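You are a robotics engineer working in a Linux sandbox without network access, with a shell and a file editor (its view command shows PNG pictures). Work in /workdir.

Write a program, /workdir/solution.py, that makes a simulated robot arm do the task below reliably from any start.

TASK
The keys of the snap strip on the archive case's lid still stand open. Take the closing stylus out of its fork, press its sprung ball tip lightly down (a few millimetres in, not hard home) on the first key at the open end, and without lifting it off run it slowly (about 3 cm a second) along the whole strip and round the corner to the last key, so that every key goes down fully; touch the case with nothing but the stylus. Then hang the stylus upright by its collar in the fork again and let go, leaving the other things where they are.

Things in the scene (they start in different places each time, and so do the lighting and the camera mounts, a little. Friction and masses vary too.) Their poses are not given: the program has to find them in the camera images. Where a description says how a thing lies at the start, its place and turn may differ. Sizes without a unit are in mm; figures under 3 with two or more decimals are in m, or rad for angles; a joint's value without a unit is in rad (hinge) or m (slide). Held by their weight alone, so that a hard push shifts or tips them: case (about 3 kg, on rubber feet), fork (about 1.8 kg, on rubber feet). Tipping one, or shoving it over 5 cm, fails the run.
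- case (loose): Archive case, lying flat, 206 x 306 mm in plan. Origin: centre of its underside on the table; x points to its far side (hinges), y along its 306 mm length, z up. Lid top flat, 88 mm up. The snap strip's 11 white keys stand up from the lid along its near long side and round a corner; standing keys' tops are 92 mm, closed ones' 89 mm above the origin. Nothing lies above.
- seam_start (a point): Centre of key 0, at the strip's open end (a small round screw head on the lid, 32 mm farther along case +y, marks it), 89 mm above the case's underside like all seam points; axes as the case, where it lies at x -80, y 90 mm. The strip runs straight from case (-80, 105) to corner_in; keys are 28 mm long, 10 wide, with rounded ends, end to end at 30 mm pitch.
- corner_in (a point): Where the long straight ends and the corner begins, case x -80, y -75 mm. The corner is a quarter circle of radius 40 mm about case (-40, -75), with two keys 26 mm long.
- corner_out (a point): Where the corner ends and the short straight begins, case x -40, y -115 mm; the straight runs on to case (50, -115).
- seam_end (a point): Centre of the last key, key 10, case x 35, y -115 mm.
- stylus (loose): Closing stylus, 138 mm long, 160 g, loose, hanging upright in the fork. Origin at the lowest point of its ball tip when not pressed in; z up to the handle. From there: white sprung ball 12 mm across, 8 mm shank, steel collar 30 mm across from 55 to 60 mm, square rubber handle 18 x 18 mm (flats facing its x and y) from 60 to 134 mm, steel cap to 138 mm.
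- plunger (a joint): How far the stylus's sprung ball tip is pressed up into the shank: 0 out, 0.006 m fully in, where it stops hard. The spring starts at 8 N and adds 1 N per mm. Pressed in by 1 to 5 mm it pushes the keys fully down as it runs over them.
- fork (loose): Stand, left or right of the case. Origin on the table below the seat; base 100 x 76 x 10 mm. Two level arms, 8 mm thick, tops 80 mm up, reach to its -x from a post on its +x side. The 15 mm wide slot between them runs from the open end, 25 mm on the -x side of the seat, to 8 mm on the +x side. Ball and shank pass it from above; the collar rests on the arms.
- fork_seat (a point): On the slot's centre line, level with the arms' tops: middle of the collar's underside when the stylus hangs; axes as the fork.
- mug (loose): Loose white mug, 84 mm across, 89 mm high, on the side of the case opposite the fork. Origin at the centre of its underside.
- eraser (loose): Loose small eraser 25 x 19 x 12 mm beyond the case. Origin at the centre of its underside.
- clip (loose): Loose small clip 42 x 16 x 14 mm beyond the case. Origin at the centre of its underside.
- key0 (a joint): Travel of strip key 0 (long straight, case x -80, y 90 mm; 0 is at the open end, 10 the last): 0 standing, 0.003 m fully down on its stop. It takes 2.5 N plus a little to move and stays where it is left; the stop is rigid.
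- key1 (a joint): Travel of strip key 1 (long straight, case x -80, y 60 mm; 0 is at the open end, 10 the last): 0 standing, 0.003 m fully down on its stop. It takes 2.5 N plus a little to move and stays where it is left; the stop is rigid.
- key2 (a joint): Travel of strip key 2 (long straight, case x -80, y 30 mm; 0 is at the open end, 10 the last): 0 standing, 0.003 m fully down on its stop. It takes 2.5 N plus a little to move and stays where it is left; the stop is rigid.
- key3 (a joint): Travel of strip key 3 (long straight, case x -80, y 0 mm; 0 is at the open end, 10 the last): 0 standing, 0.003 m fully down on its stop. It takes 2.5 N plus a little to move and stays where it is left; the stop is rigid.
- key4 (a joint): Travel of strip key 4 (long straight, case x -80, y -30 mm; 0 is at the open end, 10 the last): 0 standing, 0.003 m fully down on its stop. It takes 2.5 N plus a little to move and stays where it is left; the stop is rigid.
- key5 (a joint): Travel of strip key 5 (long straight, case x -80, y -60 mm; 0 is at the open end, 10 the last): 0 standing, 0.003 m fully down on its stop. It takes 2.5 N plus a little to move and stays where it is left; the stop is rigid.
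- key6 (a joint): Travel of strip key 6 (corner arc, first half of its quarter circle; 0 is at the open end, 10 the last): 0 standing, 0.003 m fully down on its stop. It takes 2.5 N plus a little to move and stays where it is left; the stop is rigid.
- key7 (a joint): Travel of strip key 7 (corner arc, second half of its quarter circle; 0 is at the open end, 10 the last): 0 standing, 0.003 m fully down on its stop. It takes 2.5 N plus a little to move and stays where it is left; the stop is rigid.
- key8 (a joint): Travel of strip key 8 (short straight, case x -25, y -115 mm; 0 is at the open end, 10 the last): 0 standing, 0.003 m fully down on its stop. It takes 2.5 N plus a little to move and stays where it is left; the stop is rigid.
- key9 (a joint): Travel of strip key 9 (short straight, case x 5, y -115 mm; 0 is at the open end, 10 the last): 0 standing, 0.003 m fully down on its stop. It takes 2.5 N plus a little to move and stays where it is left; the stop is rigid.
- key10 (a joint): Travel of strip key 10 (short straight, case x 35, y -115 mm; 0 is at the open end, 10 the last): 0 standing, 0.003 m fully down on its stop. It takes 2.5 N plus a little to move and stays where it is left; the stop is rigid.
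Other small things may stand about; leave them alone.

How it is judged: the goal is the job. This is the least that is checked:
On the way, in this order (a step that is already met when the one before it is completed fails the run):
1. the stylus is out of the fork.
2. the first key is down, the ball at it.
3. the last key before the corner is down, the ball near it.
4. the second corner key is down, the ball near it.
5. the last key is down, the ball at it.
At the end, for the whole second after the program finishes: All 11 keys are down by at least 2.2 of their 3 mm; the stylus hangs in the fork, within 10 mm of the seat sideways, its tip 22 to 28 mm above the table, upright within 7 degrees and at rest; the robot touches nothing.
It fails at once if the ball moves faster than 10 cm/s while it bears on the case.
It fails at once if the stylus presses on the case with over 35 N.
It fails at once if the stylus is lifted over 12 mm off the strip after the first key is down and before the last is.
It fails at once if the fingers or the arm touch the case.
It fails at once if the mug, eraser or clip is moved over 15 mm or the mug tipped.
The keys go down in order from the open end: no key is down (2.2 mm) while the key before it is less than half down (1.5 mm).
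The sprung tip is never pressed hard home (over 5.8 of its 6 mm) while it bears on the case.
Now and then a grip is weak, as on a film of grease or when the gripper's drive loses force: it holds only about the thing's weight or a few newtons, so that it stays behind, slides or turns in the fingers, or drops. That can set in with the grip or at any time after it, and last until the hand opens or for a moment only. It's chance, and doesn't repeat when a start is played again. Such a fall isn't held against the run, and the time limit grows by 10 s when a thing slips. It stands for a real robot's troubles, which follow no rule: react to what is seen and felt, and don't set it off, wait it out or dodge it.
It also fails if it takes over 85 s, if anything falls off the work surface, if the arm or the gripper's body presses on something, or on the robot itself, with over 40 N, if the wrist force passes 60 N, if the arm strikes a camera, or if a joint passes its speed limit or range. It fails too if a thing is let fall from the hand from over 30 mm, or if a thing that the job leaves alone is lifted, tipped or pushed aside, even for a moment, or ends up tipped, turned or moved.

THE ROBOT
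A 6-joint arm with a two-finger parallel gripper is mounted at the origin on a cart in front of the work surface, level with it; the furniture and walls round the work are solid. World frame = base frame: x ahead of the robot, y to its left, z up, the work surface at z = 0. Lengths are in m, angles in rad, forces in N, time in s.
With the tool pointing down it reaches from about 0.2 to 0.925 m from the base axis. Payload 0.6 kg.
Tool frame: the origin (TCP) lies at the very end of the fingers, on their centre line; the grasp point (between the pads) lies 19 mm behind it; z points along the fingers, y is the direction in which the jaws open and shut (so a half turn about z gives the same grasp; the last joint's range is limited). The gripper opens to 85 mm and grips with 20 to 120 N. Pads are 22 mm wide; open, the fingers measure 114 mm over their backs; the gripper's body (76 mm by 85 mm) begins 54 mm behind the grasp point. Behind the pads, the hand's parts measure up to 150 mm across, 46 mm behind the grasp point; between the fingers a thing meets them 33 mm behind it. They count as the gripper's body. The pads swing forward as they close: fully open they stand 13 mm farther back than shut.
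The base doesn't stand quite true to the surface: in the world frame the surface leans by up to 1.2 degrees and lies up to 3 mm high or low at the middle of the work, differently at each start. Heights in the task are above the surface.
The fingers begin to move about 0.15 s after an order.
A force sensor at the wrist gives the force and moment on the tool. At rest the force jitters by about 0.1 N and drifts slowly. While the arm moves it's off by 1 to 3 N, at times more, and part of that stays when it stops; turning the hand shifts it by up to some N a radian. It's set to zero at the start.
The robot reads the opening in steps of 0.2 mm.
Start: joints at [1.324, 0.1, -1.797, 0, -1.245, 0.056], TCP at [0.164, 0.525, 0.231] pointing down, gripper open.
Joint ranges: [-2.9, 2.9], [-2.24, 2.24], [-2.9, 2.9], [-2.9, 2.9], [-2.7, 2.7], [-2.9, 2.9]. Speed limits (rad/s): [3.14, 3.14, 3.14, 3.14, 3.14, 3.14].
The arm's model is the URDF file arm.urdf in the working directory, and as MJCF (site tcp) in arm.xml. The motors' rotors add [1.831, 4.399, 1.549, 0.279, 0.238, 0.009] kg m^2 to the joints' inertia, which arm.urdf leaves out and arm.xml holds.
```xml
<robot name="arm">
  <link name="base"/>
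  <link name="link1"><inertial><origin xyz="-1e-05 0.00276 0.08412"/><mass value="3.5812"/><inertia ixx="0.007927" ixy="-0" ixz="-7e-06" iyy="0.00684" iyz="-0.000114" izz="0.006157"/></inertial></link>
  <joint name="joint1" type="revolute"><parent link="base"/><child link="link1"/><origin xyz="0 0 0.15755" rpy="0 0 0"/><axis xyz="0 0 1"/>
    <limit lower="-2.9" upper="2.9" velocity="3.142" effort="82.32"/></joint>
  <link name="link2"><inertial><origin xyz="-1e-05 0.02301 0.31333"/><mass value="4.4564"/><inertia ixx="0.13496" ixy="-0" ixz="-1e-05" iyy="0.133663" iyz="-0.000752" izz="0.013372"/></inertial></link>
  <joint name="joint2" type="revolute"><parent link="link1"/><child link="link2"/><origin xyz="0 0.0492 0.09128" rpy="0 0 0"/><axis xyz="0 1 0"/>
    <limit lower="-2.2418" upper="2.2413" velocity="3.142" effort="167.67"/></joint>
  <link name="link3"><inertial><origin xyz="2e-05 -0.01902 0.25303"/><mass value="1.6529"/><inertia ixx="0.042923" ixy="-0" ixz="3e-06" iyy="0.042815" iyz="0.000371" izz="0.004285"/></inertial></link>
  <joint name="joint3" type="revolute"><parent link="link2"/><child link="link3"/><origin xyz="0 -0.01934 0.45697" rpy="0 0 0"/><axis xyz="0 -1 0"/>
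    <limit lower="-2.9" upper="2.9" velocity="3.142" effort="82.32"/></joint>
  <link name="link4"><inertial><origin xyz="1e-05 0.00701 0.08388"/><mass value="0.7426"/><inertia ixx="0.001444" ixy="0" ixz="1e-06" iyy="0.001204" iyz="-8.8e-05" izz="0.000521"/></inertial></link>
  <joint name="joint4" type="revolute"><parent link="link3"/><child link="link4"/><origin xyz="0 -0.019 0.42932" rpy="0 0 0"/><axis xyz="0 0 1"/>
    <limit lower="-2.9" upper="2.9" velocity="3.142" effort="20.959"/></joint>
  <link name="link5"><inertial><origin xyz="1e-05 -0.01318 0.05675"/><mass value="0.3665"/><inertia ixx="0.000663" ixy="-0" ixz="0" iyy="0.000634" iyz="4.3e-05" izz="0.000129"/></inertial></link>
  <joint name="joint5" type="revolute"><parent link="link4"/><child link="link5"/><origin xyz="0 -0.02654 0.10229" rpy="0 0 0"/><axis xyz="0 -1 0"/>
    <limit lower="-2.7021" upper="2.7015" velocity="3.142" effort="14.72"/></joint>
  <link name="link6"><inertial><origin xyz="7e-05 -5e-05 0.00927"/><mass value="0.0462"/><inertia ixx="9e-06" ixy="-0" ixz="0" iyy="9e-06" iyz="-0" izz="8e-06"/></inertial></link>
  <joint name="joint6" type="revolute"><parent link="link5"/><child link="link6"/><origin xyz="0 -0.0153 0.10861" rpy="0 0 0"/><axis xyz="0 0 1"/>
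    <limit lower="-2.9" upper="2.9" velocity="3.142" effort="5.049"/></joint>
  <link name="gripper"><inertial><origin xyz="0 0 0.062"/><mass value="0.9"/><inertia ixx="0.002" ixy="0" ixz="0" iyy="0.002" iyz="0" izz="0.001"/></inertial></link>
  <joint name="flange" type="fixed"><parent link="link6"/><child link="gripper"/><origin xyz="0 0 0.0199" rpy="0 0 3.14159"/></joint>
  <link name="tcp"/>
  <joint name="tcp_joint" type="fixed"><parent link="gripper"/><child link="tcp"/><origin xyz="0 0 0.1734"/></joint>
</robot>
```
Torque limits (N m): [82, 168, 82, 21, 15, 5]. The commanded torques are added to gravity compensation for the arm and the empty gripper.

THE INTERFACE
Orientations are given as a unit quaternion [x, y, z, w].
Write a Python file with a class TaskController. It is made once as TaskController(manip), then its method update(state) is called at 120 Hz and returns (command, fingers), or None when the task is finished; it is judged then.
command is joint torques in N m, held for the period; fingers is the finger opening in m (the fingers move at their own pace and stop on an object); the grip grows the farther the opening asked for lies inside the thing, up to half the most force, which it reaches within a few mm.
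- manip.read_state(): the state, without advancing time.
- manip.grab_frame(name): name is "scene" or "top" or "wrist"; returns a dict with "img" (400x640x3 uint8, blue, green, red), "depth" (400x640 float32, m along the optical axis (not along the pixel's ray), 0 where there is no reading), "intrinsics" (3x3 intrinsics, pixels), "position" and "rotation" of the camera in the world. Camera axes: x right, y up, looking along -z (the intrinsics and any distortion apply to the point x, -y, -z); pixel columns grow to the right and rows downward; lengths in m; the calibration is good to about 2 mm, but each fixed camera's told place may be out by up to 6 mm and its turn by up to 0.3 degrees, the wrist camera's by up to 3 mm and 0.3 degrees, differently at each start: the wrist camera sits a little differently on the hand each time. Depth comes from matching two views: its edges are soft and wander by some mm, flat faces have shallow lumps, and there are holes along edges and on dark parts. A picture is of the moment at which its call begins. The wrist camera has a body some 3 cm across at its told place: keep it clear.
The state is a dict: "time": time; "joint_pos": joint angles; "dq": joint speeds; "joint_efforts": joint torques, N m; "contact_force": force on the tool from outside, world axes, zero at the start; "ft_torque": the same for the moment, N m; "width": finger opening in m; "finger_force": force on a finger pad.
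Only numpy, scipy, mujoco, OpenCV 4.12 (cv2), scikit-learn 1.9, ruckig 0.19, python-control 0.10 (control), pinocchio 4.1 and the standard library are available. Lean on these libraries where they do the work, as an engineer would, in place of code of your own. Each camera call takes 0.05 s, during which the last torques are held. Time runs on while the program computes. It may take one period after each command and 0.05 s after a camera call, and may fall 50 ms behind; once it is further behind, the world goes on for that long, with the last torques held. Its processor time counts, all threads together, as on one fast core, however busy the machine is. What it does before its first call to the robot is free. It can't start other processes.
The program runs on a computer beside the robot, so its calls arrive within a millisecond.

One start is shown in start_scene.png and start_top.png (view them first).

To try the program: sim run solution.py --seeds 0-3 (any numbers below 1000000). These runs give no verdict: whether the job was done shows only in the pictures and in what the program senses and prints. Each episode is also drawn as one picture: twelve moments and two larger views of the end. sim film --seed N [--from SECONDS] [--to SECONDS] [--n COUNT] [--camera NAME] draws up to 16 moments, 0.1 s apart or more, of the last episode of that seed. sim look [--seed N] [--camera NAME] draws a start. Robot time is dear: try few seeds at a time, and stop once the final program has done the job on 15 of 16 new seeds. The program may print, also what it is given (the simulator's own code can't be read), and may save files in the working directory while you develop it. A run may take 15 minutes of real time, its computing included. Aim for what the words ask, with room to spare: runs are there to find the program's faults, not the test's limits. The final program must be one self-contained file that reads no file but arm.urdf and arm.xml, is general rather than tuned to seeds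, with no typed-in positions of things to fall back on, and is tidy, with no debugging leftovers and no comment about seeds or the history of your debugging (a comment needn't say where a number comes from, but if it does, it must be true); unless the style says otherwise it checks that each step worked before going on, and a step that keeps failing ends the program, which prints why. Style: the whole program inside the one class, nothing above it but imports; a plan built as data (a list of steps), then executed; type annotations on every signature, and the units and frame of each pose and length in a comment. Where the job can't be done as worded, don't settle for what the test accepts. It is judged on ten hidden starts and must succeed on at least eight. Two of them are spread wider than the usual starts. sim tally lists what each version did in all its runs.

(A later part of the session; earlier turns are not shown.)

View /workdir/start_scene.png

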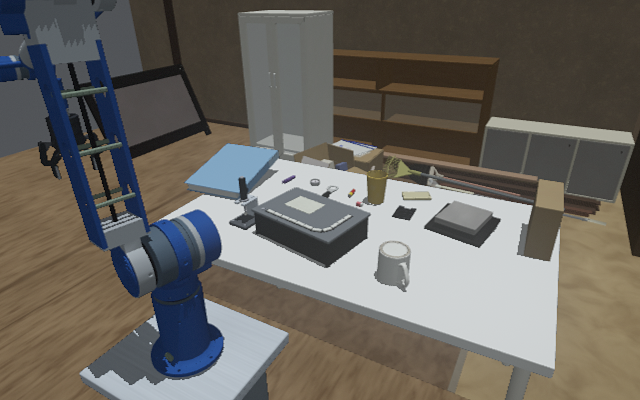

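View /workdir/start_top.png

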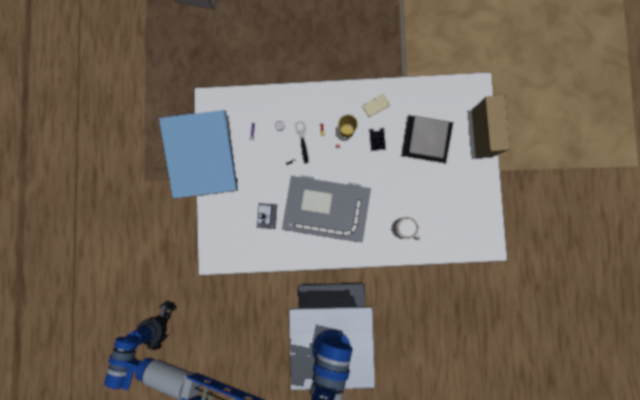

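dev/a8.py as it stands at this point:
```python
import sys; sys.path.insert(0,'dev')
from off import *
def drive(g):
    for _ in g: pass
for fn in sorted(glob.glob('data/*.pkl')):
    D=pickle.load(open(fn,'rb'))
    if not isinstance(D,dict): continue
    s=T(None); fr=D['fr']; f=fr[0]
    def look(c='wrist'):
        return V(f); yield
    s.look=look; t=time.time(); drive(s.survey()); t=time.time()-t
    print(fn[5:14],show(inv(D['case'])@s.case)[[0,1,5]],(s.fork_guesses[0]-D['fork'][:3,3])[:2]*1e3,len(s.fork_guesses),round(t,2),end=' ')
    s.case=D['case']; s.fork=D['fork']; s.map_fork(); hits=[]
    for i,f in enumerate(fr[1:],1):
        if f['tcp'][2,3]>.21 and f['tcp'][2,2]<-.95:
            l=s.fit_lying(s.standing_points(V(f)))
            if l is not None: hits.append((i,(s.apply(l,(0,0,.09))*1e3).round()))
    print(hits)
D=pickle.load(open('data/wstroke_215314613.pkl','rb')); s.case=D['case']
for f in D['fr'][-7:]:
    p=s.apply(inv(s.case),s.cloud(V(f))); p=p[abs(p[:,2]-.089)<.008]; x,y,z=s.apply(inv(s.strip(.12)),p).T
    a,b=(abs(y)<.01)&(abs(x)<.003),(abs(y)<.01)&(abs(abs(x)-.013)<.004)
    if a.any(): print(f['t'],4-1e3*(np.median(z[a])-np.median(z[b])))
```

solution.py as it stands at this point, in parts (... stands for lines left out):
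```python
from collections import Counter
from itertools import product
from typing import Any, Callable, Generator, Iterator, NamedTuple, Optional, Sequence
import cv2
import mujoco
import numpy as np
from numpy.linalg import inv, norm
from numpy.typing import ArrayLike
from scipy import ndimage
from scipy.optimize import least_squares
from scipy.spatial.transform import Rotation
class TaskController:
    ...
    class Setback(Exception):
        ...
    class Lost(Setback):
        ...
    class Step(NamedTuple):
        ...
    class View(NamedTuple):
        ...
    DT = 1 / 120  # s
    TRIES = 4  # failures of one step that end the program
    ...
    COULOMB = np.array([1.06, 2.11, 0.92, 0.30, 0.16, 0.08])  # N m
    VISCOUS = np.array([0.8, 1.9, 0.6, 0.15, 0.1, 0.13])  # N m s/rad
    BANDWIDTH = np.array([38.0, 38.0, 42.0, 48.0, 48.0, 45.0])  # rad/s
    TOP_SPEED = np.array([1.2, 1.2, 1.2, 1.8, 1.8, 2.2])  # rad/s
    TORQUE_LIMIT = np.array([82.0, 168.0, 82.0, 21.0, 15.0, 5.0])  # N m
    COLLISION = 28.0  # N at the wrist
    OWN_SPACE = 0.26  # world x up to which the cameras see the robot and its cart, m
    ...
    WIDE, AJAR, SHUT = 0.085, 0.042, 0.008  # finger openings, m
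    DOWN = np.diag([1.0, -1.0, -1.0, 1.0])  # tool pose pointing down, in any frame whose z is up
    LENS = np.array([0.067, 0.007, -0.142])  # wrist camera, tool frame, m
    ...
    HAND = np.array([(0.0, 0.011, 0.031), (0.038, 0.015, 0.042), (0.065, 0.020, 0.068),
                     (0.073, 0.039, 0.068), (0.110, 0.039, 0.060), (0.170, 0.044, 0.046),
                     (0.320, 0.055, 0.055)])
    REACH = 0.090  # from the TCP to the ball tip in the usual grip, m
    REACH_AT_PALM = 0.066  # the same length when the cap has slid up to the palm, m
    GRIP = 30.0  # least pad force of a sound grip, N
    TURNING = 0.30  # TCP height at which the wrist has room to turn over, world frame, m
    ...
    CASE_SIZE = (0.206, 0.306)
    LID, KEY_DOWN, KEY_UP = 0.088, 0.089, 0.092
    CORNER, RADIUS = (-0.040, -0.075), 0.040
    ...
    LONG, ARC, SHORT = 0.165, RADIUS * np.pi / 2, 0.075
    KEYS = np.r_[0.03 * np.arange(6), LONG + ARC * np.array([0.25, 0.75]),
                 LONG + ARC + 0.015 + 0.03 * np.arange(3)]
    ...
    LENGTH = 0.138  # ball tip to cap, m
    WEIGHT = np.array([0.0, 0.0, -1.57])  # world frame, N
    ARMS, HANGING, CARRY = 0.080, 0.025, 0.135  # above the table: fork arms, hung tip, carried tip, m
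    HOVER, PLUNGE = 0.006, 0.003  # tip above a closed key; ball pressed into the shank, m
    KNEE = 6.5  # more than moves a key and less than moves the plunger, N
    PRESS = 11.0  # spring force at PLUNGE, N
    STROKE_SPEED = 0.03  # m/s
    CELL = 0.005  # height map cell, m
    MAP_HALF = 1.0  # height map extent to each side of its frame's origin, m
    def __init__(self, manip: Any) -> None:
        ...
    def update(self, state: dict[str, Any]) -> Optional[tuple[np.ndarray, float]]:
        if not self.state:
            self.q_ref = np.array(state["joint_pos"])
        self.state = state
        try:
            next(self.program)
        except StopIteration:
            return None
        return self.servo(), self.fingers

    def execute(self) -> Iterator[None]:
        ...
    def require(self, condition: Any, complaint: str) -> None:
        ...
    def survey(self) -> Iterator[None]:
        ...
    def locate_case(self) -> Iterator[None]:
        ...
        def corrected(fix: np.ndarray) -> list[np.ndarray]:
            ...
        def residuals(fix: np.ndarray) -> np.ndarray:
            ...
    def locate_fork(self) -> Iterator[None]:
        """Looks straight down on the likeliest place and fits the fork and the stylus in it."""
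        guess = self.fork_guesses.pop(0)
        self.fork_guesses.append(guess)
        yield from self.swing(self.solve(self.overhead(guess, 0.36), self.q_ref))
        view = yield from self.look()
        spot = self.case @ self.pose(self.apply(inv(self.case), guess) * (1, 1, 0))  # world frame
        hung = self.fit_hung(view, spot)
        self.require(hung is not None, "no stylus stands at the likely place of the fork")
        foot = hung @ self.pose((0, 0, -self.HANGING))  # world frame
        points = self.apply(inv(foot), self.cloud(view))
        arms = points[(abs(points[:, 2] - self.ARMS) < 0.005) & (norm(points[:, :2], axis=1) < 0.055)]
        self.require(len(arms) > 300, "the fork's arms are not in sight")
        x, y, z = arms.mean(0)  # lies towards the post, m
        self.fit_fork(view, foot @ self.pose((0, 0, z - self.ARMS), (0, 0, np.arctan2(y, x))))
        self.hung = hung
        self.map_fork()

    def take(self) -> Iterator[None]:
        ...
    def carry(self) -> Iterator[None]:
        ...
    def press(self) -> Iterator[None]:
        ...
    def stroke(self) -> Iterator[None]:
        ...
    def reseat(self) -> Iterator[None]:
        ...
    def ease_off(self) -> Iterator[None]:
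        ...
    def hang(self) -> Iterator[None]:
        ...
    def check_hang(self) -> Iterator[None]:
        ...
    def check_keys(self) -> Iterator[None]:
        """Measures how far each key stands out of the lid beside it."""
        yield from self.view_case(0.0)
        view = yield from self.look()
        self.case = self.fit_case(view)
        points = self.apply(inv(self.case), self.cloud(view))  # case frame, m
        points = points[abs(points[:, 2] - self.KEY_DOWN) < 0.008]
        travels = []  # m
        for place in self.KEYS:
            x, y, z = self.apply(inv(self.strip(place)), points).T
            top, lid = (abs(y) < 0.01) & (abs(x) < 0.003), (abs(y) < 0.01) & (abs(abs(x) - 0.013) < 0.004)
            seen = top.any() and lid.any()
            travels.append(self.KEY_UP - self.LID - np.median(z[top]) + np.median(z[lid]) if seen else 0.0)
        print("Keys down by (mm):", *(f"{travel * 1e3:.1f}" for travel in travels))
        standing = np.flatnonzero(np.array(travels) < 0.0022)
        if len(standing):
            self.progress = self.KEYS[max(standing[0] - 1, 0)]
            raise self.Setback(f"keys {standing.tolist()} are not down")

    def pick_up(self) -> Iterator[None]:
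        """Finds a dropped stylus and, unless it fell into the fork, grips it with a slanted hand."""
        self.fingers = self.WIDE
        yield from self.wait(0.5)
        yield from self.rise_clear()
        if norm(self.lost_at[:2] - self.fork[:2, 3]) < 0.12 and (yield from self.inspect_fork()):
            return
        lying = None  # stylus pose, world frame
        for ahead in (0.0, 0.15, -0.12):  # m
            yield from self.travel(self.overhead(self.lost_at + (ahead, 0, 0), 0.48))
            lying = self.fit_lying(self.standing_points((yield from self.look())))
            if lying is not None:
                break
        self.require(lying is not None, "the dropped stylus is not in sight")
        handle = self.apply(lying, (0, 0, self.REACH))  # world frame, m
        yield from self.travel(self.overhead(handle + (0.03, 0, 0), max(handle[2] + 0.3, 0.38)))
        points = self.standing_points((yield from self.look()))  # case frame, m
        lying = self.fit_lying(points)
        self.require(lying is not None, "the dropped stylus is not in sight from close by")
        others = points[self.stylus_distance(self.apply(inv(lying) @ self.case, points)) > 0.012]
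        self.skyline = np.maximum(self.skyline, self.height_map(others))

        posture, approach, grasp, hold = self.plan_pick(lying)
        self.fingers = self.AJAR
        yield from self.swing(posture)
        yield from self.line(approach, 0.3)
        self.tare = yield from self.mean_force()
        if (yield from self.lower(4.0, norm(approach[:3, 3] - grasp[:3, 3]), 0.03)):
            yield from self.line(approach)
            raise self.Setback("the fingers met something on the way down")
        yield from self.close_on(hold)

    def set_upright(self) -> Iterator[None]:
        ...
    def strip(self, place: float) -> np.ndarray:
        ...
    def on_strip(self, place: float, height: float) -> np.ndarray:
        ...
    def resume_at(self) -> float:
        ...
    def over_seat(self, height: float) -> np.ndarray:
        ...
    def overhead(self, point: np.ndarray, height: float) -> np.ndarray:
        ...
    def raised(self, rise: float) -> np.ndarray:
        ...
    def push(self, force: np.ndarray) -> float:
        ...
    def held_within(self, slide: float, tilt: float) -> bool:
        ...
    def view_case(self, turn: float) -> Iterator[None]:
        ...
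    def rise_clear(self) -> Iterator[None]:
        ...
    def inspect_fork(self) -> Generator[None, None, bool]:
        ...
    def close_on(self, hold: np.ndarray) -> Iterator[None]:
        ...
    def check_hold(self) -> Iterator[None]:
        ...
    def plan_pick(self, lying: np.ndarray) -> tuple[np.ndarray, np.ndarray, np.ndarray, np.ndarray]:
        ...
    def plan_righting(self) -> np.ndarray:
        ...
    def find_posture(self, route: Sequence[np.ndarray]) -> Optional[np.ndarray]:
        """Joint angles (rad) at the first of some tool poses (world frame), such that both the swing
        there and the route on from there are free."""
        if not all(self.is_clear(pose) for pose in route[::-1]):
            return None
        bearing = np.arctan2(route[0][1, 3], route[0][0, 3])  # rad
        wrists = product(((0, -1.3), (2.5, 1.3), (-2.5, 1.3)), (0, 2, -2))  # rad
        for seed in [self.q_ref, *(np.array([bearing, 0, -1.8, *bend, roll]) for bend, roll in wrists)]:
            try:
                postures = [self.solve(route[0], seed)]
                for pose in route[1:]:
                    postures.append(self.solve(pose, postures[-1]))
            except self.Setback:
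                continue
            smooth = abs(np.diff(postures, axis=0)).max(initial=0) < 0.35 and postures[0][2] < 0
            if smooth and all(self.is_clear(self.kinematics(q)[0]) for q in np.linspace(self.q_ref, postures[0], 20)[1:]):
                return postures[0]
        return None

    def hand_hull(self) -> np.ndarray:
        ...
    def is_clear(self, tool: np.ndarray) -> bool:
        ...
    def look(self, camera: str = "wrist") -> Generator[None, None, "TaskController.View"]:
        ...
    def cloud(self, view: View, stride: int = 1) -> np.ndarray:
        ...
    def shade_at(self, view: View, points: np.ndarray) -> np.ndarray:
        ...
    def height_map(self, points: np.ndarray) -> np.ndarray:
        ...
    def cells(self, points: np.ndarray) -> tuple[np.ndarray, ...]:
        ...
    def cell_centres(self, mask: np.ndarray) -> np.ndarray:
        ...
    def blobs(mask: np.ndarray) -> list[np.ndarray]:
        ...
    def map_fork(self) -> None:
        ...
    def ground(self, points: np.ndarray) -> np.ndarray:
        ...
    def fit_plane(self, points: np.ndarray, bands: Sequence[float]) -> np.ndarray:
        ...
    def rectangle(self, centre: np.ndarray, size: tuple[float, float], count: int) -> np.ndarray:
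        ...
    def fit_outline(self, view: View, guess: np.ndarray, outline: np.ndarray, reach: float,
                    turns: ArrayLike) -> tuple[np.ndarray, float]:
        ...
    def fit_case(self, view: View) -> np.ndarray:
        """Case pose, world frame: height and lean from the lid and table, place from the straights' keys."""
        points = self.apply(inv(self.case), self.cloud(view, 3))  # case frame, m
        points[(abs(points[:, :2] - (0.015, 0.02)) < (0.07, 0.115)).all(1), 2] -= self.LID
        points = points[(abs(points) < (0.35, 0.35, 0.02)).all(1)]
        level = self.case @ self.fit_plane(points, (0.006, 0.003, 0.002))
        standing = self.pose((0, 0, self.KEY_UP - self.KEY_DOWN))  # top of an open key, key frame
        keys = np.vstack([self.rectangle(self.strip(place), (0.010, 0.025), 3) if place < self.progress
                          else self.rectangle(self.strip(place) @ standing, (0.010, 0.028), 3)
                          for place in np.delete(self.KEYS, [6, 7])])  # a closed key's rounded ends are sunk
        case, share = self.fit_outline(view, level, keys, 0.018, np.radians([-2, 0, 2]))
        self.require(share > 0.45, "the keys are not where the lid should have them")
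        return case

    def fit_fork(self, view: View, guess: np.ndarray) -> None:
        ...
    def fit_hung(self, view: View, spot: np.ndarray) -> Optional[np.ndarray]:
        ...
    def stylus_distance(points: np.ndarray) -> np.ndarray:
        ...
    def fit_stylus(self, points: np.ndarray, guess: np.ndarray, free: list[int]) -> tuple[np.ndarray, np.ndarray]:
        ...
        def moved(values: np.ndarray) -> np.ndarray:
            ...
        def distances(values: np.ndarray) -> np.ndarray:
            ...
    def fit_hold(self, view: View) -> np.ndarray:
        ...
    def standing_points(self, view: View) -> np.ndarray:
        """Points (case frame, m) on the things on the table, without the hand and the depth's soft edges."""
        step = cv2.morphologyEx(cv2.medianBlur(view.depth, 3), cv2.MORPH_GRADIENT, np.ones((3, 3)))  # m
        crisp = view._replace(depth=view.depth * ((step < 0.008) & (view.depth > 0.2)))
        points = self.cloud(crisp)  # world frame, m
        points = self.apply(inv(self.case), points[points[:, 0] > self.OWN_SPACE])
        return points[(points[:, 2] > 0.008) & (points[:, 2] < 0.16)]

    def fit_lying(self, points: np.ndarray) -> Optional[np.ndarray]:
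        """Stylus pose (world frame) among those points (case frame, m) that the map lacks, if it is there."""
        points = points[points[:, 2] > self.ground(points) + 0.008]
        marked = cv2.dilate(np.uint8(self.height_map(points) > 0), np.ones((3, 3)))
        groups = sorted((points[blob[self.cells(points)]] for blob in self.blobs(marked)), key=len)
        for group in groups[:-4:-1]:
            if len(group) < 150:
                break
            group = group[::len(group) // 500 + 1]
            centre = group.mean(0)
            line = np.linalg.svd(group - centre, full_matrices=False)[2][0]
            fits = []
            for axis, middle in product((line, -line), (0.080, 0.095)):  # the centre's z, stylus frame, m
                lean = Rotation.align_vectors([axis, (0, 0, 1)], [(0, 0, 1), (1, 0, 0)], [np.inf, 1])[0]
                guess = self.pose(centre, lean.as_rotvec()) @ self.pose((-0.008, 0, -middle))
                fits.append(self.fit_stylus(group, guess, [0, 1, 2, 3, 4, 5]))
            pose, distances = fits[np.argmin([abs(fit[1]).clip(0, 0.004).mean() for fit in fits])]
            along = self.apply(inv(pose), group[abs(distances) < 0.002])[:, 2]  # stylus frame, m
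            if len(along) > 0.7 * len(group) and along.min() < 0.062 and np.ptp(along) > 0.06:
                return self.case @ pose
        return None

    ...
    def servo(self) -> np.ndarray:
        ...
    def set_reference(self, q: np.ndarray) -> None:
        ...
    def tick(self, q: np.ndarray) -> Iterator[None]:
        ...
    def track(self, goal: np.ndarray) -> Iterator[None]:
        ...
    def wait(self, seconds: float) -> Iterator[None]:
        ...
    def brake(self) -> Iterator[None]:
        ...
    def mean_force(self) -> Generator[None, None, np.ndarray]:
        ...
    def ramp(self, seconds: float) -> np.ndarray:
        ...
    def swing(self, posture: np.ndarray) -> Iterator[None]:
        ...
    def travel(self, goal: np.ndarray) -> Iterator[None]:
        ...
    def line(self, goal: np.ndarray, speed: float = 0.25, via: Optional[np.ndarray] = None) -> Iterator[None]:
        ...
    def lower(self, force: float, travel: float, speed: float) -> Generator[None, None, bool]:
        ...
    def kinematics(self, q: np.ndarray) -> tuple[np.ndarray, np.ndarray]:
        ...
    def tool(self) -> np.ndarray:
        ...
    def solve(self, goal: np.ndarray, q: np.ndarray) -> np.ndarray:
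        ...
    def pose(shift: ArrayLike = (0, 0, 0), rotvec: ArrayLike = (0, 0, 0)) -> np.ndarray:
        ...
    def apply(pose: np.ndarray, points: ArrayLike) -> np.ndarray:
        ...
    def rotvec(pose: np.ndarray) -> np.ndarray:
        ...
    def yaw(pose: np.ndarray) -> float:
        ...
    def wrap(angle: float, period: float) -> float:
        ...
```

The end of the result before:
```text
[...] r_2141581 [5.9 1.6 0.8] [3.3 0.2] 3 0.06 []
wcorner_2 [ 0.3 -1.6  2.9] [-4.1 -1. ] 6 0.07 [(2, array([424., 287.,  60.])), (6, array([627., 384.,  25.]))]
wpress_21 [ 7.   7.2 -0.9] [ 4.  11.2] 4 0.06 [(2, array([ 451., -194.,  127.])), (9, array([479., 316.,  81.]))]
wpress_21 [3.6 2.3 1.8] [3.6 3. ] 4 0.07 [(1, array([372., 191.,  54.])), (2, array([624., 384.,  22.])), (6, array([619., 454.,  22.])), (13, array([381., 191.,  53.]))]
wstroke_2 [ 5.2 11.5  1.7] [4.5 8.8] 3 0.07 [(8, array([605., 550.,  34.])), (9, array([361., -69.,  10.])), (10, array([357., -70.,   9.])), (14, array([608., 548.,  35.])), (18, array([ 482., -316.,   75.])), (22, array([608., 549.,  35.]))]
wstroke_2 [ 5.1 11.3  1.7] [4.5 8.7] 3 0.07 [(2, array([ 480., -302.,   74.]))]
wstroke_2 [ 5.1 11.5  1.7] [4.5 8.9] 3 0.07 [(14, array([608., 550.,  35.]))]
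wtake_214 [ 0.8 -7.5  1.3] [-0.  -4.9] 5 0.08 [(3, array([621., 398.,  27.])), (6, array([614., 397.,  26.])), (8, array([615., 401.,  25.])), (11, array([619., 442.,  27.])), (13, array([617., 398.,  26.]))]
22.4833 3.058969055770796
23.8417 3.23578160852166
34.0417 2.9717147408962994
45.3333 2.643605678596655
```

```bash
cd /workdir; python - <<'E'
s=open('solution.py').read()
def rep(a,b):
    global s
    assert s.count(a)==1,a
    s=s.replace(a,b)
def between(a,b,new):
    global s
    i=s.index(a); j=s.index(b,i); s=s[:i]+new+s[j:]
rep("keys, 0.018, np.radians([-2, 0, 2]))","keys, 0.02, np.radians(np.linspace(-4.5, 4.5, 7)))")
rep("self.fit_lying(self.standing_points((yield from self.look())))","self.fit_lying((yield from self.look()))")
rep('''        points = self.standing_points((yield from self.look()))  # case frame, m
        lying = self.fit_lying(points)
        self.require(lying is not None, "the dropped stylus is not in sight from close by")
''','''        view = yield from self.look()
        lying = self.fit_lying(view)
        self.require(lying is not None, "the dropped stylus is not in sight from close by")
        points = self.standing_points(view)  # case frame, m
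''')
between("    def fit_lying(","        points = points[points[:, 2] > self.ground",'''    def fit_lying(self, view: View) -> Optional[np.ndarray]:
        """Stylus pose (world frame) among the things that the height map lacks, if it is in sight."""
        points = self.standing_points(view)  # case frame, m
''')
rep("groups[:-4:-1]","groups[:-6:-1]")
between("            if len(along) > 0.7","        return None\n\n    # ------",'''            shank, handle = (np.median(self.shade_at(view, self.apply(self.case @ pose, np.linspace(*ends, 9))))
                             for ends in (((0, 0, 0.005), (0, 0, 0.05)), ((0, 0, 0.07), (0, 0, 0.125))))
            shaped = len(along) > 0.7 * len(group) and along.min() < 0.045 and along.max() > 0.11
            if shaped and shank > handle + 0.5:
                return self.case @ pose
''')
open('solution.py','w').write(s)
E
sed -i 's/s.fit_lying(s.standing_points(V(f)))/s.fit_lying(V(f))/' dev/a8.py; OMP_NUM_THREADS=1 python dev/a8.py | cut -c1-10,48-400
```

```text
dback_215 ]
dfork_215 ]
dlid_2155 rray([530., 228.,  97.])), (7, array([528., 228.,  97.]))]
drop_2148  array([ 546., -141.,    9.])), (7, array([ 543., -141.,    9.])), (8, array([ 547., -142.,   10.])), (9, array([ 546., -141.,   10.])), (10, array([ 543., -141.,    9.])), (11, array([ 544., -142.,   10.])), (12, array([ 546., -145.,   10.])), (13, array([ 546., -142.,    9.])), (14, array([ 544., -142.,   10.])), (15, array([ 543., -145.,   10.])), 
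drop_2151  array([ 543., -143.,    9.])), (7, array([ 544., -142.,   10.]))]
plain_214 
r_2138742 ]
r_2138767 
r_2138768 ]
r_2139577 
r_2139593 ]
r_2139603 
r_2139619 
r_2140121 ]
r_2140159 ]
r_2140165 array([439., 222.,  73.]))]
r_2140179 ]
r_2141581 
wcorner_2 ]
wpress_21 ]
wpress_21 
wstroke_2 , array([361., -69.,  10.])), (10, array([357., -70.,   9.]))]
wstroke_2 
wstroke_2 
wtake_214 ]
22.4833 3.
23.8417 3.
34.0417 2.
45.3333 2.
```

```bash
cd /workdir; python dev/mk.py dback hang 1.3 0 0.4; python dev/mk.py dlid carry 0.55 0 0.4; sim run dev/t_dback.py --seeds 20; sim run dev/t_dlid.py --seeds 5; awk 'length>120{print FILENAME": "FNR": "length}' solution.py; python -m pyflakes solution.py 2>&1 | head; sed -n 1,420p solution.py
```

```text
seed 20: ran (42.77 s, 0.43 s of it while the program computed)
  peaks (forces smoothed over 0.04 s; joint_speed as a share of its limit): {'wrist_N': 11.18, 'joint_speed': 0.65}
  printed:
    8.4 s, take: the stylus slid in the fingers
    Keys down by (mm): 3.1 3.1 3.1 3.0 3.0 3.0 3.2 3.1 2.9 2.9 3.1
    Done at 41.2 s: all keys are down and the stylus hangs in the fork.
    data/dback_216038301.pkl survey@0.0 locate_case@0.1 locate_fork@4.5 take@5.7 [0.7 102.5 -0.6] hang@8.5 [0.6 94.6 -0.6] check_hang@11.3 take@12.3 [-0.0 90.9 -0.1] [-0.3 90.8 0.1] carry@16.0 [0.0 90.7 -0.1] press@17.4 stroke@20.2 ease_off@30.8 [-0.4 90.8 0.1] hang@31.3 [-0.4 90.8 0.1] [0.8 90.8 -0.5] check_hang@39.1 check_keys@40.1
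seed 20 drawn, picture: /workdir/pics/film_32_20.png
1 run
seed 5: ran (21.92 s, 0.51 s of it while the program computed)
  peaks (forces smoothed over 0.04 s; joint_speed as a share of its limit): {'wrist_N': 4.35, 'joint_speed': 0.65}
  printed:
    11.2 s, carry: the stylus has left the fingers
    13.5 s, pick_up: the hand has no room to reach the dropped stylus
    15.8 s, pick_up: the hand has no room to reach the dropped stylus
    18.2 s, pick_up: the hand has no room to reach the dropped stylus
    20.5 s, pick_up: the hand has no room to reach the dropped stylus
    Giving up: pick_up failed 4 times, last because the hand has no room to reach the dropped stylus.
    data/dlid_216084354.pkl survey@0.0 locate_case@0.1 locate_fork@4.6 take@6.3 [0.5 91.4 -0.2] [0.0 91.3 0.0] carry@10.0 pick_up@11.3 pick_up@13.6 pick_up@16.0 pick_up@18.3
seed 5 drawn, picture: /workdir/pics/film_33_5.png
1 run
solution.py: 531: 122
solution.py: 677: 123
solution.py: 684: 125
solution.py: 689: 121
solution.py: 850: 123
from collections import Counter
from itertools import product
from typing import Any, Callable, Generator, Iterator, NamedTuple, Optional, Sequence

import cv2
import mujoco
import numpy as np
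from numpy.linalg import inv, norm
from numpy.typing import ArrayLike
from scipy import ndimage
from scipy.optimize import least_squares
from scipy.spatial.transform import Rotation


class TaskController:
    """Closes the case's snap strip with the stylus and hangs the stylus back in its fork.

    Units are m, rad, N and s throughout. A pose is a 4x4 matrix, in the world frame unless its
    comment names another. The case, fork, stylus and tool frames are those of the task; a camera
    frame has x right, y down and z ahead. Steps and motions are generators that yield once per
    control period.
    """

    class Setback(Exception):
        """A check failed; the step's remedy is run."""

    class Lost(Setback):
        """The stylus is neither in the hand nor known to be in the fork."""

    class Step(NamedTuple):
        action: Callable[[], Iterator[None]]
        remedy: tuple[str, ...]  # steps that take this step's place when its check fails

    class View(NamedTuple):
        shade: np.ndarray  # log of the brightness, so that a shadow leaves contrasts as they are
        depth: np.ndarray  # m along the optical axis
        intrinsics: np.ndarray  # pixels
        camera: np.ndarray  # camera pose, world frame
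        tool: np.ndarray  # tool pose, world frame

    DT = 1 / 120  # s
    TRIES = 4  # failures of one step that end the program

    # Arm, per joint.
    COULOMB = np.array([1.06, 2.11, 0.92, 0.30, 0.16, 0.08])  # N m
    VISCOUS = np.array([0.8, 1.9, 0.6, 0.15, 0.1, 0.13])  # N m s/rad
    BANDWIDTH = np.array([38.0, 38.0, 42.0, 48.0, 48.0, 45.0])  # rad/s
    TOP_SPEED = np.array([1.2, 1.2, 1.2, 1.8, 1.8, 2.2])  # rad/s
    TORQUE_LIMIT = np.array([82.0, 168.0, 82.0, 21.0, 15.0, 5.0])  # N m
    COLLISION = 28.0  # N at the wrist
    OWN_SPACE = 0.26  # world x up to which the cameras see the robot and its cart, m

    # Hand.
    WIDE, AJAR, SHUT = 0.085, 0.042, 0.008  # finger openings, m
    DOWN = np.diag([1.0, -1.0, -1.0, 1.0])  # tool pose pointing down, in any frame whose z is up
    LENS = np.array([0.067, 0.007, -0.142])  # wrist camera, tool frame, m
    # Outline of the half-open hand and the wrist as sections (-z, half x, half y), tool frame, m.
    HAND = np.array([(0.0, 0.011, 0.031), (0.038, 0.015, 0.042), (0.065, 0.020, 0.068),
                     (0.073, 0.039, 0.068), (0.110, 0.039, 0.060), (0.170, 0.044, 0.046),
                     (0.320, 0.055, 0.055)])
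    REACH = 0.090  # from the TCP to the ball tip in the usual grip, m
    REACH_AT_PALM = 0.066  # the same length when the cap has slid up to the palm, m
    GRIP = 30.0  # least pad force of a sound grip, N
    TURNING = 0.30  # TCP height at which the wrist has room to turn over, world frame, m

    # Case: heights above its underside and places in its frame, m.
    CASE_SIZE = (0.206, 0.306)
    LID, KEY_DOWN, KEY_UP = 0.088, 0.089, 0.092
    CORNER, RADIUS = (-0.040, -0.075), 0.040
    # Lengths along the strip, m; places on it count from the centre of key 0.
    LONG, ARC, SHORT = 0.165, RADIUS * np.pi / 2, 0.075
    KEYS = np.r_[0.03 * np.arange(6), LONG + ARC * np.array([0.25, 0.75]),
                 LONG + ARC + 0.015 + 0.03 * np.arange(3)]

    # Stylus and fork.
    LENGTH = 0.138  # ball tip to cap, m
    WEIGHT = np.array([0.0, 0.0, -1.57])  # world frame, N
    ARMS, HANGING, CARRY = 0.080, 0.025, 0.135  # above the table: fork arms, hung tip, carried tip, m
    HOVER, PLUNGE = 0.006, 0.003  # tip above a closed key; ball pressed into the shank, m
    KNEE = 6.5  # more than moves a key and less than moves the plunger, N
    PRESS = 11.0  # spring force at PLUNGE, N
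    STROKE_SPEED = 0.03  # m/s

    CELL = 0.005  # height map cell, m
    MAP_HALF = 1.0  # height map extent to each side of its frame's origin, m

    def __init__(self, manip: Any) -> None:
        self.manip = manip
        self.model = mujoco.MjModel.from_xml_path("arm.xml")
        self.model.opt.gravity[:] = 0  # the robot compensates gravity itself
        self.data = mujoco.MjData(self.model)
        self.hull = self.hand_hull()  # tool frame, m

        self.state: dict[str, Any] = {}
        self.q_ref, self.dq_ref, self.ddq_ref, self.integral = np.zeros((4, 6))  # rad, rad/s, rad/s^2, rad
        self.fingers = self.WIDE  # m
        self.load = np.zeros(3)  # expected force on the tool, world frame, N
        self.tare = np.zeros(3)  # wrist force out of contact, world frame, N
        self.resting = False  # send only the load's torques, which are safe to hold while computing

        self.camera_fix = np.eye(4)  # true wrist camera pose, in the told camera's frame
        self.case = np.eye(4)  # world frame
        self.fork = np.eye(4)  # world frame
        self.skyline = np.zeros((1, 1))  # height map of the things on the table, case frame, m
        self.fork_guesses: list[np.ndarray] = []  # points on the table, world frame, m
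        self.hung = np.eye(4)  # stylus pose when last seen in the fork, world frame
        self.hold: Optional[np.ndarray] = None  # stylus pose in the tool frame, while it is held
        self.hang_turn = 0.0  # yaw at which the stylus is to be hung, fork frame, rad
        self.lost_at = np.zeros(3)  # TCP when the stylus was missed, world frame, m
        self.progress = 0.0  # length of strip run over, m
        self.sink = 0.0  # felt height of the pressed stylus over a closed key's top, m

        regrip = ("reseat", "ease_off")
        rehang = ("hang", "check_hang")
        self.steps = {
            "survey": self.Step(self.survey, ("survey",)),
            "locate_case": self.Step(self.locate_case, ("locate_case",)),
            "locate_fork": self.Step(self.locate_fork, ("locate_fork",)),
            "take": self.Step(self.take, (*rehang, "take")),
            "carry": self.Step(self.carry, (*rehang, "take", "carry")),
            "press": self.Step(self.press, (*regrip, "press")),
            "stroke": self.Step(self.stroke, (*regrip, "press", "stroke")),
            "ease_off": self.Step(self.ease_off, regrip),
            "reseat": self.Step(self.reseat, ("reseat",)),
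            "hang": self.Step(self.hang, ("hang",)),
            "check_hang": self.Step(self.check_hang, ("take", *rehang)),
            "check_keys": self.Step(self.check_keys, ("take", "carry", "press", "stroke", "ease_off",
                                                      *rehang, "check_keys")),
            "pick_up": self.Step(self.pick_up, ("pick_up",)),
            "set_upright": self.Step(self.set_upright, ("set_upright",)),
        }
        self.plan = ["survey", "locate_case", "locate_fork", "take", "carry", "press", "stroke",
                     "ease_off", *rehang, "check_keys"]
        self.plan_after_loss = ["pick_up", "set_upright", *rehang, "check_keys"]
        self.program = self.execute()

    def update(self, state: dict[str, Any]) -> Optional[tuple[np.ndarray, float]]:
        if not self.state:
            self.q_ref = np.array(state["joint_pos"])
        self.state = state
        try:
            next(self.program)
        except StopIteration:
            return None
        return self.servo(), self.fingers

    def execute(self) -> Iterator[None]:
        """Runs the plan, putting a step's remedy in its place whenever its check fails."""
        queue, failures = list(self.plan), Counter()
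        while queue:
            name = queue.pop(0)
            try:
                yield from self.steps[name].action()
            except self.Setback as trouble:
                print(f"{self.state['time']:.1f} s, {name}: {trouble}")
                yield from self.brake()
                failures[name] += 1
                if failures[name] >= self.TRIES:
                    print(f"Giving up: {name} failed {self.TRIES} times, last because {trouble}.")
                    return
                if isinstance(trouble, self.Lost):
                    self.hold, self.load, self.lost_at = None, np.zeros(3), self.tool()[:3, 3]
                    queue = list(self.plan_after_loss)
                else:
                    queue = [*self.steps[name].remedy, *queue]
        print(f"Done at {self.state['time']:.1f} s: all keys are down and the stylus hangs in the fork.")

    def require(self, condition: Any, complaint: str) -> None:
        if not condition:
            raise self.Setback(complaint)

    # ---------------------------------------------------------------- steps

    def survey(self) -> Iterator[None]:
        """Finds the case and likely places of the fork, roughly, and maps what stands about."""
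        view = yield from self.look("top")
        points = self.cloud(view)  # world frame, m
        points = points[(points[:, 0] > self.OWN_SPACE) & (points[:, 2] > -0.04)]
        table = self.fit_plane(points[points[:, 2] < 0.03][::5], (0.012, 0.006, 0.004, 0.003))  # world frame
        heights = self.height_map(self.apply(inv(table), points))
        lid = cv2.morphologyEx(np.uint8(abs(heights - self.LID) < 0.012), cv2.MORPH_CLOSE, np.ones((3, 3)))
        wider_than_mug = cv2.getStructuringElement(cv2.MORPH_ELLIPSE, (23, 23))  # cells
        lid = cv2.morphologyEx(np.uint8(ndimage.binary_fill_holes(lid)), cv2.MORPH_OPEN, wider_than_mug)
        boxes = [cv2.minAreaRect(np.float32(self.cell_centres(blob))) for blob in self.blobs(lid)]
        misfits = [norm(np.sort(box[1]) - self.CASE_SIZE) for box in boxes]  # m
        self.require(boxes and min(misfits) < 0.04, "no lid of the case's size is in sight")
        centre, sides, degrees = boxes[np.argmin(misfits)]
        yaw = self.wrap(np.radians(degrees + 90 * (sides[0] > sides[1])), np.pi)  # strip on the near side
        self.case = table @ self.pose((*centre, 0), (0, 0, yaw))

        heights = self.height_map(self.apply(inv(self.case), points))
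        guesses = []
        for level in (0.115, 0.055):  # m: the stylus alone, then the fork with it
            for blob in self.blobs(cv2.morphologyEx(np.uint8(heights > level), cv2.MORPH_CLOSE, np.ones((2, 2)))):
                top = heights[blob].max()
                place = self.cell_centres(blob & (heights > top - 0.03)).mean(0)  # case frame, m
                beside = abs(place[1]) > self.CASE_SIZE[1] / 2 and abs(place[0]) < 0.25
                if beside and 3 < blob.sum() < 300:
                    guesses.append((abs(top - self.HANGING - self.LENGTH), *place))
        self.require(guesses, "nothing like the fork stands beside the case")
        self.fork_guesses = [self.apply(self.case, (x, y, 0)) for _, x, y in sorted(guesses)]
        self.skyline = ndimage.median_filter(heights, 3)

    def locate_case(self) -> Iterator[None]:
        """Fits the keys in two views a quarter turn apart; their disagreement calibrates the camera."""
        views, cases = [], []
        for turn in (np.pi / 2, 0.0):
            yield from self.view_case(turn)
            views.append((yield from self.look()))
            cases.append(self.fit_case(views[-1]))

        def corrected(fix: np.ndarray) -> list[np.ndarray]:
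            """Each view's case pose, world frame, if the camera is off by fix (m, rad; camera frame)."""
            return [view.camera @ self.pose(fix[:3], fix[3:]) @ inv(view.camera) @ case
                    for view, case in zip(views, cases)]

        def residuals(fix: np.ndarray) -> np.ndarray:
            first, second = corrected(fix)
            gap, middle = inv(first) @ second, np.array([-0.05, -0.03, self.KEY_UP])  # case frame, m
            return np.r_[(self.apply(gap, middle) - middle) / 3e-4, self.rotvec(gap) / 1e-3,
                         fix[:3] / 0.002, fix[3:] / 0.003]

        result = least_squares(residuals, np.zeros(6), x_scale=1e-3)
        self.require(norm(result.fun) < 10, "the two views of the keys disagree")
        self.camera_fix = self.pose(result.x[:3], result.x[3:])
        self.case = corrected(result.x)[1]

    def locate_fork(self) -> Iterator[None]:
        """Looks straight down on the likeliest place and fits the fork and the stylus in it."""
        guess = self.fork_guesses.pop(0)
        self.fork_guesses.append(guess)
        yield from self.swing(self.solve(self.overhead(guess, 0.36), self.q_ref))
        view = yield from self.look()
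        spot = self.case @ self.pose(self.apply(inv(self.case), guess) * (1, 1, 0))  # world frame
        hung = self.fit_hung(view, spot)
        self.require(hung is not None, "no stylus stands at the likely place of the fork")
        foot = hung @ self.pose((0, 0, -self.HANGING))  # world frame
        points = self.apply(inv(foot), self.cloud(view))
        arms = points[(abs(points[:, 2] - self.ARMS) < 0.005) & (norm(points[:, :2], axis=1) < 0.055)]
        self.require(len(arms) > 300, "the fork's arms are not in sight")
        x, y, z = arms.mean(0)  # lies towards the post, m
        self.fit_fork(view, foot @ self.pose((0, 0, z - self.ARMS), (0, 0, np.arctan2(y, x))))
        self.hung = hung
        self.map_fork()

    def take(self) -> Iterator[None]:
        """Grips the handle from above and lifts the stylus out, checking that it comes along."""
        heading = self.wrap(self.yaw(self.fork), np.pi)  # hand's yaw with the jaws across the slot, world frame, rad
        self.hang_turn = heading - self.yaw(self.fork)
        twist = heading - self.yaw(self.hung)  # rad; whole quarter turns of it leave the handle's flats alike
        stylus = self.hung @ self.pose(rotvec=(0, 0, twist - self.wrap(twist, np.pi / 2)))  # world frame
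        grip = self.pose((0, 0, self.REACH)) @ self.DOWN  # tool pose, stylus frame
        self.fingers = self.AJAR
        yield from self.line(stylus @ self.pose((0, 0, 0.075)) @ grip, 0.35)
        yield from self.line(stylus @ grip, 0.15)
        yield from self.close_on(inv(grip))
        self.load = self.WEIGHT
        for rise in (0.012, self.CARRY - self.HANGING):  # m
            yield from self.line(stylus @ self.pose((0, 0, rise)) @ grip)
            yield from self.check_hold()
            self.require(self.held_within(0.003, 0.04), "the stylus slid in the fingers")
            self.require(self.state["finger_force"] > self.GRIP, "the grip has lost its force")

    def carry(self) -> Iterator[None]:
        """Takes the stylus to where the stroke begins, by way of the bare middle of the lid."""
        above = self.on_strip(self.resume_at(), self.CARRY - self.KEY_DOWN)
        via = self.apply(self.case, (0.06, 0.08, self.CARRY + self.REACH))  # TCP, world frame, m
        far_side = self.apply(inv(self.case), self.fork[:3, 3])[1] < 0
        yield from self.line(above, 0.35, via if far_side else None)
        yield from self.check_hold()
        self.require(self.held_within(0.012, 0.1), "the stylus slid in the fingers")

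    def press(self) -> Iterator[None]:
        """Pushes the key under the ball down to its stop, then the ball PLUNGE into the shank."""
        self.progress = self.resume_at()
        yield from self.line(self.on_strip(self.progress, self.HOVER), 0.08)
        self.tare = yield from self.mean_force()
        touched = yield from self.lower(self.KNEE, self.HOVER + 0.0025, 0.008)
        self.require(touched, "the ball met no resistance at the key's stop")
        felt = self.apply(inv(self.case) @ self.tool(), self.hold[:3, 3])[2] - self.KEY_DOWN  # m
        self.require(felt < 0.002, "the ball was stopped above the key's stop")
        self.sink = felt - self.PLUNGE
        self.load = self.WEIGHT + self.PRESS * self.case[:3, 2]
        yield from self.line(self.on_strip(self.progress, self.sink))
        push = self.push((yield from self.mean_force()))
        self.require(abs(push - self.PRESS) < 1.7, f"the ball presses with {push:.1f} N")

    def stroke(self) -> Iterator[None]:
        """Runs the pressed ball to the last key, watching the spring force and the grip."""
        speed, push, end = 0.0, self.PRESS, self.KEYS[-1]
        while self.progress < end:
            speed = min(self.STROKE_SPEED, speed + 0.1 * self.DT, np.sqrt(0.2 * (end - self.progress)) + 1e-3)
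            self.progress += speed * self.DT
            yield from self.track(self.on_strip(self.progress, self.sink))
            push += 0.1 * (self.push(self.state["contact_force"]) - push)
            self.require(abs(push - self.PRESS) < 2.3, f"the ball presses with {push:.1f} N")
            self.require(self.state["finger_force"] > self.GRIP, "the grip has lost its force")
        yield from self.wait(0.2)

    def reseat(self) -> Iterator[None]:
        """Restores the push after a slip. A grip that is still weak lets the cap ride up to the
        palm; pinned there, the stylus stays upright on the strip while the fingers grip afresh."""
        self.load = self.WEIGHT
        room = self.apply(inv(self.case), self.tool()[:3, 3])[2] - self.KEY_DOWN - self.REACH_AT_PALM  # m
        bearing = yield from self.lower(self.PRESS - 1.0, room + 0.004, 0.015)
        self.load = self.WEIGHT + bearing * (self.PRESS - 1.0) * self.case[:3, 2]
        yield from self.check_hold()
        pinned = bearing and self.hold[2, 3] < self.REACH_AT_PALM + 0.003
        if pinned or not bearing or self.state["finger_force"] < self.GRIP:
            self.fingers = self.AJAR
            yield from self.wait(0.2 if pinned else 0.07)  # a stylus that is not pinned soon topples
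            yield from self.close_on(self.hold)

    def ease_off(self) -> Iterator[None]:
        """Raises the ball just clear of the key and checks that it came up with the hand."""
        self.load = self.WEIGHT
        yield from self.line(self.raised(self.PLUNGE + self.HOVER), 0.04)
        yield from self.check_hold()
        tip = self.apply(inv(self.case) @ self.tool(), self.hold[:3, 3])  # case frame, m
        self.require(tip[2] > self.KEY_DOWN + 0.002, "the stylus stayed down on the strip")

    def hang(self) -> Iterator[None]:
        """Lowers the ball through the slot until the collar bears on the arms, then lets go."""
        if self.hold is None:
            return
        x, y, height = self.apply(inv(self.fork) @ self.tool(), self.hold[:3, 3])  # tip, fork frame, m
        if np.hypot(x, y) > 0.004 or height > self.ARMS:
            yield from self.line(self.raised(max(self.CARRY - height, 0)))
            yield from self.line(self.over_seat(self.CARRY), 0.35)
            yield from self.check_hold()
            height = self.ARMS + 0.008
            yield from self.line(self.over_seat(height), 0.15)
        self.tare = yield from self.mean_force()
        if not (yield from self.lower(3.5, height - self.HANGING - 0.004, 0.03)):
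            yield from self.lower(2.2, 0.008, 0.008)
        yield from self.check_hold()
        stylus = inv(self.fork) @ self.tool() @ self.hold  # fork frame
        if abs(stylus[2, 3] - self.HANGING) > 0.0025 or stylus[2, 2] < np.cos(0.1):
            yield from self.line(self.raised(self.CARRY - stylus[2, 3]), 0.1)
            raise self.Setback("the collar did not come to rest on the arms")
        self.hold, self.load, self.fingers = None, np.zeros(3), self.AJAR
        yield from self.wait(0.5)
        self.require(self.state["width"] > 0.03, "the fingers did not open")
        yield from self.line(self.tool() @ self.pose((0, 0, -0.09)), 0.2)

    def check_hang(self) -> Iterator[None]:
        """Checks from above that the stylus hangs upright at the seat."""
        if not (yield from self.inspect_fork()):
            raise self.Lost("the stylus does not hang in the fork")
        offset = norm((inv(self.fork) @ self.hung)[:2, 3])  # of the cap, m
        self.require(offset < 0.006, f"the stylus hangs {offset * 1e3:.0f} mm from the seat")

    def check_keys(self) -> Iterator[None]:
        """Measures how far each key stands out of the lid beside it."""
        yield from self.view_case(0.0)
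        view = yield from self.look()
        self.case = self.fit_case(view)
        points = self.apply(inv(self.case), self.cloud(view))  # case frame, m
        points = points[abs(points[:, 2] - self.KEY_DOWN) < 0.008]
        travels = []  # m
        for place in self.KEYS:
            x, y, z = self.apply(inv(self.strip(place)), points).T
            top, lid = (abs(y) < 0.01) & (abs(x) < 0.003), (abs(y) < 0.01) & (abs(abs(x) - 0.013) < 0.004)
            seen = top.any() and lid.any()
            travels.append(self.KEY_UP - self.LID - np.median(z[top]) + np.median(z[lid]) if seen else 0.0)
        print("Keys down by (mm):", *(f"{travel * 1e3:.1f}" for travel in travels))
        standing = np.flatnonzero(np.array(travels) < 0.0022)
        if len(standing):
            self.progress = self.KEYS[max(standing[0] - 1, 0)]
            raise self.Setback(f"keys {standing.tolist()} are not down")

    def pick_up(self) -> Iterator[None]:
        """Finds a dropped stylus and, unless it fell into the fork, grips it with a slanted hand."""
        self.fingers = self.WIDE
        yield from self.wait(0.5)
        yield from self.rise_clear()
        if norm(self.lost_at[:2] - self.fork[:2, 3]) < 0.12 and (yield from self.inspect_fork()):
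            return
        lying = None  # stylus pose, world frame
        for ahead in (0.0, 0.15, -0.12):  # m
            yield from self.travel(self.overhead(self.lost_at + (ahead, 0, 0), 0.48))
            lying = self.fit_lying((yield from self.look()))
            if lying is not None:
                break
        self.require(lying is not None, "the dropped stylus is not in sight")
        handle = self.apply(lying, (0, 0, self.REACH))  # world frame, m
        yield from self.travel(self.overhead(handle + (0.03, 0, 0), max(handle[2] + 0.3, 0.38)))
        view = yield from self.look()
        lying = self.fit_lying(view)
        self.require(lying is not None, "the dropped stylus is not in sight from close by")
        points = self.standing_points(view)  # case frame, m
        others = points[self.stylus_distance(self.apply(inv(lying) @ self.case, points)) > 0.012]
        self.skyline = np.maximum(self.skyline, self.height_map(others))

        posture, approach, grasp, hold = self.plan_pick(lying)
        self.fingers = self.AJAR
        yield from self.swing(posture)
        yield from self.line(approach, 0.3)
        self.tare = yield from self.mean_force()
        if (yield from self.lower(4.0, norm(approach[:3, 3] - grasp[:3, 3]), 0.03)):
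            yield from self.line(approach)
            raise self.Setback("the fingers met something on the way down")
        yield from self.close_on(hold)

    def set_upright(self) -> Iterator[None]:
        """Lifts the stylus that was picked up and turns it upright over the fork."""
        if self.hold is None:
            return
        self.load = self.WEIGHT
        yield from self.line(self.raised(self.TURNING - self.tool()[2, 3]), 0.3)
        yield from self.check_hold()
        yield from self.swing(self.plan_righting())

    # ---------------------------------------------------------------- parts of steps

    def strip(self, place: float) -> np.ndarray:
        """Pose of a closed key's top at a place along the strip (m), case frame; the stroke runs along its -y."""
        angle = np.clip((place - self.LONG) / self.RADIUS, 0, np.pi / 2)
        x = self.CORNER[0] - self.RADIUS * np.cos(angle) + max(0, place - self.LONG - self.ARC)
        y = self.CORNER[1] - self.RADIUS * np.sin(angle) + max(0, self.LONG - place)
```

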